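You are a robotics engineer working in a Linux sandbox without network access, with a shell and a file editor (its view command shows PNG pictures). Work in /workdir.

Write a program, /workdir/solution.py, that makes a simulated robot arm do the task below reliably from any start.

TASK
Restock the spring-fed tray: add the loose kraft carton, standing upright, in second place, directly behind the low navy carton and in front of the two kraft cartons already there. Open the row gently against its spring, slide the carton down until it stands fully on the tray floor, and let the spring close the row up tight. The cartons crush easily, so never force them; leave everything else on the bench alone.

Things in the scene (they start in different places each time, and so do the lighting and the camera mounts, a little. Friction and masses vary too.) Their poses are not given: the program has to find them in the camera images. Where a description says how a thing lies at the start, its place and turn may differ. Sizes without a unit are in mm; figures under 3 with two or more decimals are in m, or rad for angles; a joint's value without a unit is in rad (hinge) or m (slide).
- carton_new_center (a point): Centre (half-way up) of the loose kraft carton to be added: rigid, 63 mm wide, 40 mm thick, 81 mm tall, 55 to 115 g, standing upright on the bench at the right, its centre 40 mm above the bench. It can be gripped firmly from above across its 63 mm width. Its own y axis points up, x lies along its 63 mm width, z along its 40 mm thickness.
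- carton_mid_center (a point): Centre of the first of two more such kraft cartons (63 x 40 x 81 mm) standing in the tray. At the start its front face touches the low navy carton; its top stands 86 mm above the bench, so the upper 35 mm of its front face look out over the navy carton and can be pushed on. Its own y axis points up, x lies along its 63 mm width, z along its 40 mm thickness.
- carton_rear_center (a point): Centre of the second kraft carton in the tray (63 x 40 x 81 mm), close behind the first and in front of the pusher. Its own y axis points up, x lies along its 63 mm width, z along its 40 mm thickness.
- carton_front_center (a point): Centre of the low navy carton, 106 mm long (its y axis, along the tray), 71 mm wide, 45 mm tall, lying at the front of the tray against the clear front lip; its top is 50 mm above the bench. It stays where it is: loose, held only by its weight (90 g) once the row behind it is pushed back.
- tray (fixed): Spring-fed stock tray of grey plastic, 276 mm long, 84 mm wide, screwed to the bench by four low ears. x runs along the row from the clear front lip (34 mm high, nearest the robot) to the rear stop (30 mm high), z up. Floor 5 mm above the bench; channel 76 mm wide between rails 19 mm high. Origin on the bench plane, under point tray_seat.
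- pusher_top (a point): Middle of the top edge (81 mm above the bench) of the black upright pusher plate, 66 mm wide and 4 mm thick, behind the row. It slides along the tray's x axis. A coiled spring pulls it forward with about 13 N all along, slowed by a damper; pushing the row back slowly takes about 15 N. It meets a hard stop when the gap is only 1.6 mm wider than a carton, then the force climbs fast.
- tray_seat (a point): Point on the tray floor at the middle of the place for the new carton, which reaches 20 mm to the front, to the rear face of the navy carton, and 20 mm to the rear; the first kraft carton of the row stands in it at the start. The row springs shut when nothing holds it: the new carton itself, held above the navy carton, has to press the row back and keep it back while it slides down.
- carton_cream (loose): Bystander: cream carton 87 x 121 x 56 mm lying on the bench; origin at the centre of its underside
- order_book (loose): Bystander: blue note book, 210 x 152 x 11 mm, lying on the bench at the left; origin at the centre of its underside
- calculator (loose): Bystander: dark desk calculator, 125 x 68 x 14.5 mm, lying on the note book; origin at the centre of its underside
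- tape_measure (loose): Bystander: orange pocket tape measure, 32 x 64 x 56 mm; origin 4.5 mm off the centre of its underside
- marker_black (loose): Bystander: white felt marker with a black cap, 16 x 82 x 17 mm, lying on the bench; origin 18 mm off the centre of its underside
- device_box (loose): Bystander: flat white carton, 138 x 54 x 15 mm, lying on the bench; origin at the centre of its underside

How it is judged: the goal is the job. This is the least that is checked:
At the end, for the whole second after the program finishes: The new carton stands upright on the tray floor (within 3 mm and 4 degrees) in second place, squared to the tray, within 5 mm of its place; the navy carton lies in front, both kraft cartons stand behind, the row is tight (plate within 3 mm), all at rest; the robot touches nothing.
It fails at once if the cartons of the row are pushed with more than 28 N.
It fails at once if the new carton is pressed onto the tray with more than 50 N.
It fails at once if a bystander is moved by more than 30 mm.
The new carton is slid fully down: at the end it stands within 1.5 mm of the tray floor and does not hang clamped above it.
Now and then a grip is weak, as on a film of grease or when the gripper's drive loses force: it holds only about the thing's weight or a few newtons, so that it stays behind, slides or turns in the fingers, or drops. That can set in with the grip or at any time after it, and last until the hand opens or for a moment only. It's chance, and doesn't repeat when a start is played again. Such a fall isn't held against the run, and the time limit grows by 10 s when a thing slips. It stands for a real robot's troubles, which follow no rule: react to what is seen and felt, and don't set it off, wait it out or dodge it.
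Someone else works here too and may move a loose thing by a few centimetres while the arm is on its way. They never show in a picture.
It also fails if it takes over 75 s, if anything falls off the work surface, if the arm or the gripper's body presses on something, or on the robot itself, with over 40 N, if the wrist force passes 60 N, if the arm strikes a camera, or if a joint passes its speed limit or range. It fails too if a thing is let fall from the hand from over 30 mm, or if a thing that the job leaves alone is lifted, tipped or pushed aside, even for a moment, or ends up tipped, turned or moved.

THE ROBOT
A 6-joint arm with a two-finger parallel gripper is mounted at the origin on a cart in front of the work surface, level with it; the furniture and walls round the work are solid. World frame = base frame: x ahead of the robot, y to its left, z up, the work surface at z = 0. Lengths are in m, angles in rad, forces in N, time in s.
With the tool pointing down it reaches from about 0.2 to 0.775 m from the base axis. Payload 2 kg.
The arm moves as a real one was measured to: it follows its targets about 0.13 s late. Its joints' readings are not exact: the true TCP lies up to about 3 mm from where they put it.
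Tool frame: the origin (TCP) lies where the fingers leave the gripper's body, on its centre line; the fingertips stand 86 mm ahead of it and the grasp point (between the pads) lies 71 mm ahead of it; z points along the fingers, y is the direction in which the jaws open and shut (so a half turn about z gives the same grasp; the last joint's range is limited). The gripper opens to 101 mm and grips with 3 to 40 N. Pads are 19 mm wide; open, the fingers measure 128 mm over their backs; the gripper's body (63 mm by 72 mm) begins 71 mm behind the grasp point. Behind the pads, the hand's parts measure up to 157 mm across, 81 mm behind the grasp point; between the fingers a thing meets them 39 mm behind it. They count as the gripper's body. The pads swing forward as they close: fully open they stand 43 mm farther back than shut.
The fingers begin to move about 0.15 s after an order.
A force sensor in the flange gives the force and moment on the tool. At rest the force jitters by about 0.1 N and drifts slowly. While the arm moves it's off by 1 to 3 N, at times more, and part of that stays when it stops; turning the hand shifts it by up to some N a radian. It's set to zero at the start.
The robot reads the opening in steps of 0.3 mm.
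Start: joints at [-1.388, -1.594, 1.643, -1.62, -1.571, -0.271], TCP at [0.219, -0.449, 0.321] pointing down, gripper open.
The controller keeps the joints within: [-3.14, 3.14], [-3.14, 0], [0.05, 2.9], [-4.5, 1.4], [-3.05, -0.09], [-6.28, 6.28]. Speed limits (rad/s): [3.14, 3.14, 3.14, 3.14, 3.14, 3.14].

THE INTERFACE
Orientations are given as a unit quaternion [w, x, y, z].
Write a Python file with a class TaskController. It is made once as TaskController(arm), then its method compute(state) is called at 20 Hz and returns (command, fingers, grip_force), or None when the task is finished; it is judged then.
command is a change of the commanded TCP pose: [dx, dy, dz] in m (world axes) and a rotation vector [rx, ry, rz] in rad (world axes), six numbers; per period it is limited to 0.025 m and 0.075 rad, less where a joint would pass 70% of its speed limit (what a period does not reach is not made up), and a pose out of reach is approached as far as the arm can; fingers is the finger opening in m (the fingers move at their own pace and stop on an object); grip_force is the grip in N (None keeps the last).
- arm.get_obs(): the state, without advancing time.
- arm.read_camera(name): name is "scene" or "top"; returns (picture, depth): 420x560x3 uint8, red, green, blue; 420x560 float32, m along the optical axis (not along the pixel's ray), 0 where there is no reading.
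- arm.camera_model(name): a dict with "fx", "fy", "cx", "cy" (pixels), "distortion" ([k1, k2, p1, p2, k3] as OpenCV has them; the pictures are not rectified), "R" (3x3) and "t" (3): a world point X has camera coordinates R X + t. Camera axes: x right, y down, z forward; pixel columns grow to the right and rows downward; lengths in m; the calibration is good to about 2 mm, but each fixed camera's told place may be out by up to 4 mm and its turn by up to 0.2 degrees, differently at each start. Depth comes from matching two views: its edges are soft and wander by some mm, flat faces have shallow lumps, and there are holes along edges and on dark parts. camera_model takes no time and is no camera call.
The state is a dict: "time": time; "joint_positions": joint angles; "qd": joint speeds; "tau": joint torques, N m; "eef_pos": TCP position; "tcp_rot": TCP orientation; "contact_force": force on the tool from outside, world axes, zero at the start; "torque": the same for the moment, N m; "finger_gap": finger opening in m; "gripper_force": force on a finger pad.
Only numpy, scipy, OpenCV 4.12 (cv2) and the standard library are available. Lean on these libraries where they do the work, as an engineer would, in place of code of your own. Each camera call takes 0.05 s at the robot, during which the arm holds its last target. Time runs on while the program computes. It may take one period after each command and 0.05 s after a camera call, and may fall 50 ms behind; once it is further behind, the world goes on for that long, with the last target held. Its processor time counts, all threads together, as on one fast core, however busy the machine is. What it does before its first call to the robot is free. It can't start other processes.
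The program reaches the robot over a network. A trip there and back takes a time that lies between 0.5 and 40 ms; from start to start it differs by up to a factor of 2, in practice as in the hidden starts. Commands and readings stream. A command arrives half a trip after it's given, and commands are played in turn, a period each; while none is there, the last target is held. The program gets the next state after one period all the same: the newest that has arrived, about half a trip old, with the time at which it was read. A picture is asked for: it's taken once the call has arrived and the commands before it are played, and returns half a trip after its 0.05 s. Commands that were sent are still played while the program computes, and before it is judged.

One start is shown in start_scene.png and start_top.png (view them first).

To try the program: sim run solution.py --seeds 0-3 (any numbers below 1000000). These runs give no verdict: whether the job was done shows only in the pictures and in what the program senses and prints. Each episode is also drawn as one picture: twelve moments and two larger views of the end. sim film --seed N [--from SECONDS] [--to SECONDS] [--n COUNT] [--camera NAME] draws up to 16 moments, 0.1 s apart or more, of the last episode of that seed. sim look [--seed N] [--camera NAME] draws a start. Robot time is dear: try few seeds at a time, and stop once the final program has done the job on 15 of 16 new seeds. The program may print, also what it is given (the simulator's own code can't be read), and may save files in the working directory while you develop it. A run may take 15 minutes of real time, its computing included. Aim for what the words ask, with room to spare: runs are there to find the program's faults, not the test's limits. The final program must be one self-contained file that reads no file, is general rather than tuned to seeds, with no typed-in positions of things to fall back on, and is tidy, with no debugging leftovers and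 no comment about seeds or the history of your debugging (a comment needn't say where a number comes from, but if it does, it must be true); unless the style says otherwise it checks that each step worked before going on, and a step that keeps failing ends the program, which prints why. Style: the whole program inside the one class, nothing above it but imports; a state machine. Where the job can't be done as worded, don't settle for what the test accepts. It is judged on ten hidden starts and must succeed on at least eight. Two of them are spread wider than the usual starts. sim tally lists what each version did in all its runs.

View /workdir/start_scene.png

View /workdir/start_top.png

```bash
cd /workdir; ls -la; sim --help; sim run --help; sim look --help; sim film --help; nproc; python3 -V
```

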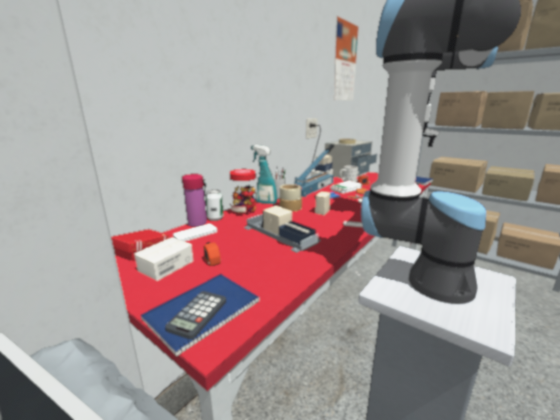

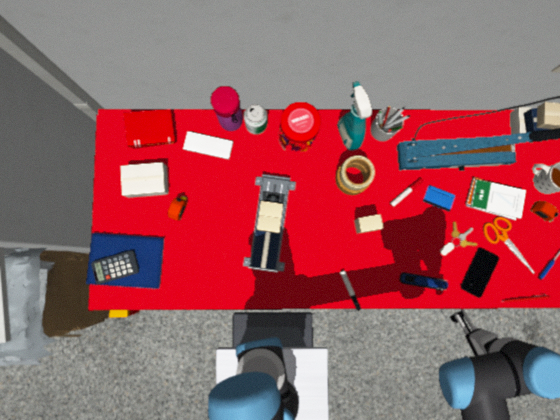

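```text
total 636
drwxr-xr-x  3 agent agent   4096 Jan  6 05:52 .
drwxr-xr-x 23 root  root    4096 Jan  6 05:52 ..
drwxr-xr-x  2 agent agent   4096 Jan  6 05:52 pics
-rw-r--r--  1 agent agent 239512 Jan  1  1970 start_scene.png
-rw-r--r--  1 agent agent 395481 Jan  1  1970 start_top.png
usage: sim [-h] {run,look,film,tally} ...

positional arguments:
  {run,look,film,tally}

options:
  -h, --help            show this help message and exit
usage: sim run [-h] [--seeds SEEDS] [--film] program

positional arguments:
  program

options:
  -h, --help     show this help message and exit
  --seeds SEEDS
  --film
usage: sim look [-h] [--seed SEED] [--camera CAMERA]

options:
  -h, --help       show this help message and exit
  --seed SEED
  --camera CAMERA
usage: sim film [-h] [--seed SEED] [--from START] [--to STOP] [--n N]
                [--camera CAMERA]

options:
  -h, --help       show this help message and exit
  --seed SEED
  --from START
  --to STOP
  --n N
  --camera CAMERA
4
Python 3.13.15
```

```bash
cd /workdir; mkdir -p data; cat > probe.py <<'E'
import numpy as np, pickle, time, os
class TaskController:
    def __init__(s, arm):
        s.arm=arm
    def compute(s, st):
        d={'st':st}
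        for c in ('top','scene'):
            d[c+'_m']=s.arm.camera_model(c)
            d[c]=[s.arm.read_camera(c) for i in range(4)]
        print(st, d['top_m'], d['scene_m'], s.arm.get_obs()['time'])
        n=len([f for f in os.listdir('/workdir/data') if f.startswith('p')])
        pickle.dump(d,open('/workdir/data/p%d_%d.pkl'%(n,int(abs(d['top_m']['t'][0])*1e6)),'wb'))
        return None
E
time sim run probe.py --seeds 0-7; ls data pics
```

```text
seed 0: ran (1.87 s)
  peaks (forces smoothed over 0.04 s; joint_speed as a share of its limit): {'wrist_N': 0.03, 'joint_speed': 0.0}
  printed:
    {'time': 0.0, 'joint_positions': array([-1.388304, -1.5939  ,  1.6434  , -1.6203  , -1.5708  , -0.271308]), 'qd': array([ 0.00165408, -0.00094434, -0.00311781, -0.00150188, -0.00239763,
           -0.00018377]), 'tau': array([ 2.76674469e-02, -2.12140930e+01, -2.25166086e+01, -2.44296035e+00,
           -7.53047682e-03,  1.43849323e-02]), 'eef_pos': array([ 0.21919386, -0.44938533,  0.32119387]), 'tcp_rot': array([ 2.59478760e-06,  8.48051997e-01, -5.29913022e-01, -1.15304709e-07]), 'contact_force': array([0., 0., 0.]), 'torque': array([-3.77593775e-05, -5.31286504e-04,  3.21380732e-04]), 'gripper_force': 0.0, 'finger_gap': 0.10092} {'fx': 470.70549275842103, 'fy': 470.70549275842103, 'cx': 280.9233145697988, 'cy': 207.54053366103665, 'distortion': array([0.00807866, 0.        , 0.        , 0.        , 0.        ]), 'R': array([[ 0.00409713, -0.99998992,  0.00183622],
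           [-0.99629261, -0.00423976, -0.08592471],
           [ 0.08593162, -0.00147737, -0.99629994]]), 't': array([0.00173104, 0.54339799, 1.34453784])} {'fx': 288.4822440851192, 'fy': 288.4822440851192, 'cx': 283.0297181160758, 'cy': 205.80487244608483, 'distortion': array([0.00603488, 0.        , 0.        , 0.        , 0.        ]), 'R': array([[-0.8040315 , -0.59406474, -0.02490832],
           [-0.18168871,  0.28536148, -0.94104093],
           [ 0.56614711, -0.752101  , -0.33737448]]), 't': array([0.39404519, 0.16832973, 0.69285732])} 0.5583
seed 1: ran (1.82 s)
  peaks (forces smoothed over 0.04 s; joint_speed as a share of its limit): {'wrist_N': 0.03, 'joint_speed': 0.0}
  printed:
    {'time': 0.0, 'joint_positions': array([-1.388304, -1.5939  ,  1.6434  , -1.6203  , -1.5708  , -0.271296]), 'qd': array([-0.00061526,  0.00065539, -0.0026338 , -0.00027267,  0.00391723,
            0.00267962]), 'tau': array([  0.03545767, -21.26120047, -22.49882865,  -2.43762538,
             0.03216676,   0.03346884]), 'eef_pos': array([ 0.21919386, -0.44938533,  0.32119387]), 'tcp_rot': array([ 2.59478829e-06,  8.48048817e-01, -5.29918110e-01, -1.15289141e-07]), 'contact_force': array([0., 0., 0.]), 'torque': array([0.00615791, 0.00410504, 0.00232037]), 'gripper_force': 0.0, 'finger_gap': 0.10092} {'fx': 470.70549275842103, 'fy': 470.70549275842103, 'cx': 280.9233145697988, 'cy': 207.54053366103665, 'distortion': array([0.00807866, 0.        , 0.        , 0.        , 0.        ]), 'R': array([[-0.01936008, -0.99979019,  0.00669072],
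           [-0.99793785,  0.01891373, -0.06133771],
           [ 0.06119829, -0.00786443, -0.99809464]]), 't': array([-0.00639098,  0.51215944,  1.35447865])} {'fx': 288.4822440851192, 'fy': 288.4822440851192, 'cx': 283.0297181160758, 'cy': 205.80487244608483, 'distortion': array([0.00603488, 0.        , 0.        , 0.        , 0.        ]), 'R': array([[-0.78088828, -0.6246564 , -0.004227  ],
           [-0.21178721,  0.27111086, -0.93895957],
           [ 0.5876731 , -0.7323273 , -0.34400153]]), 't': array([0.43149366, 0.17894086, 0.68812181])} 0.5083
seed 2: ran (1.84 s)
  peaks (forces smoothed over 0.04 s; joint_speed as a share of its limit): {'wrist_N': 0.03, 'joint_speed': 0.0}
  printed:
    {'time': 0.0, 'joint_positions': array([-1.388292, -1.5939  ,  1.6434  , -1.6203  , -1.5708  , -0.271296]), 'qd': array([-0.0010245 , -0.00139351,  0.00225538,  0.00104794,  0.00232712,
           -0.00259679]), 'tau': array([ 2.77965001e-02, -2.12928666e+01, -2.25180125e+01, -2.44367650e+00,
           -4.27080135e-03, -2.58618239e-02]), 'eef_pos': array([ 0.21919925, -0.4493827 ,  0.32119387]), 'tcp_rot': array([ 2.59478898e-06,  8.48051997e-01, -5.29913022e-01, -1.15273572e-07]), 'contact_force': array([0., 0., 0.]), 'torque': array([-9.45309463e-05,  8.94610178e-04,  6.74619677e-04]), 'gripper_force': 0.0, 'finger_gap': 0.10092} {'fx': 470.70549275842103, 'fy': 470.70549275842103, 'cx': 280.9233145697988, 'cy': 207.54053366103665, 'distortion': array([0.00807866, 0.        , 0.        , 0.        , 0.        ]), 'R': array([[-0.02905949, -0.9995663 , -0.00477002],
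           [-0.99620379,  0.02935282, -0.08195374],
           [ 0.08205821,  0.00237038, -0.99662472]]), 't': array([0.00672863, 0.52694603, 1.37140138])} {'fx': 288.4822440851192, 'fy': 288.4822440851192, 'cx': 283.0297181160758, 'cy': 205.80487244608483, 'distortion': array([0.00603488, 0.        , 0.        , 0.        , 0.        ]), 'R': array([[-0.78852379, -0.61499725,  0.00293398],
           [-0.21624126,  0.27278315, -0.93745884],
           [ 0.57573427, -0.73984304, -0.34808379]]), 't': array([0.39397173, 0.18379986, 0.69350758])} 0.5333
seed 3: ran (1.82 s)
  peaks (forces smoothed over 0.04 s; joint_speed as a share of its limit): {'wrist_N': 0.03, 'joint_speed': 0.0}
  printed:
    {'time': 0.0, 'joint_positions': array([-1.388304, -1.5939  ,  1.6434  , -1.6203  , -1.5708  , -0.271296]), 'qd': array([-0.00156493,  0.00171655,  0.00052766,  0.00170118, -0.00030962,
           -0.00182614]), 'tau': array([-2.27058423e-03, -2.13460689e+01, -2.25261057e+01, -2.40337345e+00,
            1.26812884e-02, -5.13633092e-03]), 'eef_pos': array([ 0.21919386, -0.44938533,  0.32119387]), 'tcp_rot': array([ 2.59478829e-06,  8.48048817e-01, -5.29918110e-01, -1.15289141e-07]), 'contact_force': array([0., 0., 0.]), 'torque': array([-0.00484778,  0.0007593 ,  0.00369559]), 'gripper_force': 0.0, 'finger_gap': 0.10092} {'fx': 470.70549275842103, 'fy': 470.70549275842103, 'cx': 280.9233145697988, 'cy': 207.54053366103665, 'distortion': array([0.00807866, 0.        , 0.        , 0.        , 0.        ]), 'R': array([[-0.01257565, -0.9999106 , -0.00454278],
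           [-0.99753937,  0.01285894, -0.06891918],
           [ 0.06897143,  0.0036649 , -0.9976119 ]]), 't': array([-7.74292521e-04,  5.24051455e-01,  1.37249260e+00])} {'fx': 288.4822440851192, 'fy': 288.4822440851192, 'cx': 283.0297181160758, 'cy': 205.80487244608483, 'distortion': array([0.00603488, 0.        , 0.        , 0.        , 0.        ]), 'R': array([[-0.78044573, -0.62484335,  0.02180023],
           [-0.22857216,  0.25269126, -0.94016057],
           [ 0.58194435, -0.73872723, -0.34003361]]), 't': array([0.4073986 , 0.20155262, 0.69421498])} 0.5167
seed 4: ran (1.86 s)
  peaks (forces smoothed over 0.04 s; joint_speed as a share of its limit): {'wrist_N': 0.03, 'joint_speed': 0.0}
  printed:
    {'time': 0.0, 'joint_positions': array([-1.388304, -1.5939  ,  1.6434  , -1.6203  , -1.5708  , -0.271296]), 'qd': array([-0.0003456 ,  0.00085399, -0.0007649 , -0.00160092, -0.00117598,
            0.00059684]), 'tau': array([ 2.15315078e-02, -2.13207397e+01, -2.25262666e+01, -2.42943045e+00,
           -3.63979701e-02, -1.96429916e-02]), 'eef_pos': array([ 0.21919386, -0.44938533,  0.32119387]), 'tcp_rot': array([ 2.59478829e-06,  8.48048817e-01, -5.29918110e-01, -1.15289141e-07]), 'contact_force': array([0., 0., 0.]), 'torque': array([ 0.00085996, -0.00160841,  0.00752657]), 'gripper_force': 0.0, 'finger_gap': 0.10092} {'fx': 470.70549275842103, 'fy': 470.70549275842103, 'cx': 280.9233145697988, 'cy': 207.54053366103665, 'distortion': array([0.00807866, 0.        , 0.        , 0.        , 0.        ]), 'R': array([[-0.03157002, -0.99948311,  0.00607036],
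           [-0.99562596,  0.03091271, -0.08816667],
           [ 0.08793345, -0.00882723, -0.99608724]]), 't': array([-0.00173478,  0.54994453,  1.33756346])} {'fx': 288.4822440851192, 'fy': 288.4822440851192, 'cx': 283.0297181160758, 'cy': 205.80487244608483, 'distortion': array([0.00603488, 0.        , 0.        , 0.        , 0.        ]), 'R': array([[-0.79026362, -0.61273076,  0.00666563],
           [-0.22457142,  0.2794835 , -0.93351842],
           [ 0.57013252, -0.73922256, -0.35846746]]), 't': array([0.41686005, 0.1871709 , 0.7098935 ])} 0.55
seed 5: ran (1.82 s)
  peaks (forces smoothed over 0.04 s; joint_speed as a share of its limit): {'wrist_N': 0.03, 'joint_speed': 0.0}
  printed:
    {'time': 0.0, 'joint_positions': array([-1.388304, -1.5939  ,  1.6434  , -1.6203  , -1.5708  , -0.271308]), 'qd': array([ 0.00090478,  0.00354028, -0.00143137, -0.00306508,  0.00135008,
           -0.00023537]), 'tau': array([ 2.50848963e-02, -2.13865806e+01, -2.25622485e+01, -2.41287283e+00,
           -4.60397528e-02,  1.67401600e-02]), 'eef_pos': array([ 0.21919386, -0.44938533,  0.32119387]), 'tcp_rot': array([ 2.59478760e-06,  8.48051997e-01, -5.29913022e-01, -1.15304709e-07]), 'contact_force': array([0., 0., 0.]), 'torque': array([-0.0072435 , -0.00254762, -0.00061797]), 'gripper_force': 0.0, 'finger_gap': 0.10092} {'fx': 470.70549275842103, 'fy': 470.70549275842103, 'cx': 280.9233145697988, 'cy': 207.54053366103665, 'distortion': array([0.00807866, 0.        , 0.        , 0.        , 0.        ]), 'R': array([[-0.01849428, -0.99982679,  0.00208812],
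           [-0.99544963,  0.01821798, -0.09353146],
           [ 0.09347722, -0.00380842, -0.99561414]]), 't': array([-0.00185858,  0.53384048,  1.36630545])} {'fx': 288.4822440851192, 'fy': 288.4822440851192, 'cx': 283.0297181160758, 'cy': 205.80487244608483, 'distortion': array([0.00603488, 0.        , 0.        , 0.        , 0.        ]), 'R': array([[-0.78073599, -0.62473327, -0.01263556],
           [-0.18520278,  0.25066807, -0.95019232],
           [ 0.59678408, -0.73950921, -0.31140792]]), 't': array([0.43300479, 0.19286389, 0.69151276])} 0.5167
seed 6: ran (1.9 s)
  peaks (forces smoothed over 0.04 s; joint_speed as a share of its limit): {'wrist_N': 0.03, 'joint_speed': 0.0}
  printed:
    {'time': 0.0, 'joint_positions': array([-1.388304, -1.5939  ,  1.6434  , -1.6203  , -1.5708  , -0.271296]), 'qd': array([-0.00176099,  0.00290624,  0.00041028, -0.00186003, -0.00071266,
            0.00084167]), 'tau': array([ 1.03607461e-02, -2.13245313e+01, -2.25203894e+01, -2.39576527e+00,
            3.01096683e-02,  1.60790775e-02]), 'eef_pos': array([ 0.21919386, -0.44938533,  0.32119387]), 'tcp_rot': array([ 2.59478829e-06,  8.48048817e-01, -5.29918110e-01, -1.15289141e-07]), 'contact_force': array([0., 0., 0.]), 'torque': array([ 0.00089592, -0.00484746,  0.0033425 ]), 'gripper_force': 0.0, 'finger_gap': 0.10092} {'fx': 470.70549275842103, 'fy': 470.70549275842103, 'cx': 280.9233145697988, 'cy': 207.54053366103665, 'distortion': array([0.00807866, 0.        , 0.        , 0.        , 0.        ]), 'R': array([[ 0.02307308, -0.99972665, -0.00377643],
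           [-0.99657209, -0.02269976, -0.07955367],
           [ 0.0794462 ,  0.00559903, -0.99682343]]), 't': array([-0.02978605,  0.52247637,  1.37262309])} {'fx': 288.4822440851192, 'fy': 288.4822440851192, 'cx': 283.0297181160758, 'cy': 205.80487244608483, 'distortion': array([0.00603488, 0.        , 0.        , 0.        , 0.        ]), 'R': array([[-0.79713354, -0.60343796, -0.02099405],
           [-0.18946863,  0.2829965 , -0.94022052],
           [ 0.57330599, -0.74550359, -0.33991856]]), 't': array([0.42950557, 0.18928274, 0.70787977])} 0.5917
seed 7: ran (1.82 s)
  peaks (forces smoothed over 0.04 s; joint_speed as a share of its limit): {'wrist_N': 0.03, 'joint_speed': 0.0}
  printed:
    {'time': 0.0, 'joint_positions': array([-1.388304, -1.5939  ,  1.6434  , -1.6203  , -1.5708  , -0.271308]), 'qd': array([-0.00129555,  0.00020087,  0.00034192,  0.00015945,  0.00305978,
           -0.00208069]), 'tau': array([ 2.05987050e-02, -2.12840286e+01, -2.25495068e+01, -2.36150554e+00,
           -3.17971028e-02, -4.99435633e-02]), 'eef_pos': array([ 0.21919386, -0.44938533,  0.32119387]), 'tcp_rot': array([ 2.59478760e-06,  8.48051997e-01, -5.29913022e-01, -1.15304709e-07]), 'contact_force': array([0., 0., 0.]), 'torque': array([ 0.00571237, -0.00199109, -0.00527426]), 'gripper_force': 0.0, 'finger_gap': 0.10092} {'fx': 470.70549275842103, 'fy': 470.70549275842103, 'cx': 280.9233145697988, 'cy': 207.54053366103665, 'distortion': array([0.00807866, 0.        , 0.        , 0.        , 0.        ]), 'R': array([[-0.01665491, -0.99951602,  0.02627449],
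           [-0.99768063,  0.01487826, -0.06642291],
           [ 0.06599984, -0.02731981, -0.99744556]]), 't': array([-0.02453095,  0.52047992,  1.34778519])} {'fx': 288.4822440851192, 'fy': 288.4822440851192, 'cx': 283.0297181160758, 'cy': 205.80487244608483, 'distortion': array([0.00603488, 0.        , 0.        , 0.        , 0.        ]), 'R': array([[-0.78126443, -0.6240728 , -0.01261089],
           [-0.18206674,  0.24715748, -0.95171681],
           [ 0.59705745, -0.74124646, -0.30671824]]), 't': array([0.40398667, 0.19423953, 0.68541304])} 0.5083
8 run
data:
p0_774.pkl
p1_6390.pkl
p2_1731.pkl
p3_6728.pkl
p4_1858.pkl
p5_1734.pkl
p6_29786.pkl
p7_24530.pkl

pics:

real	0m37.840s
user	0m0.037s
sys	0m0.000s
```

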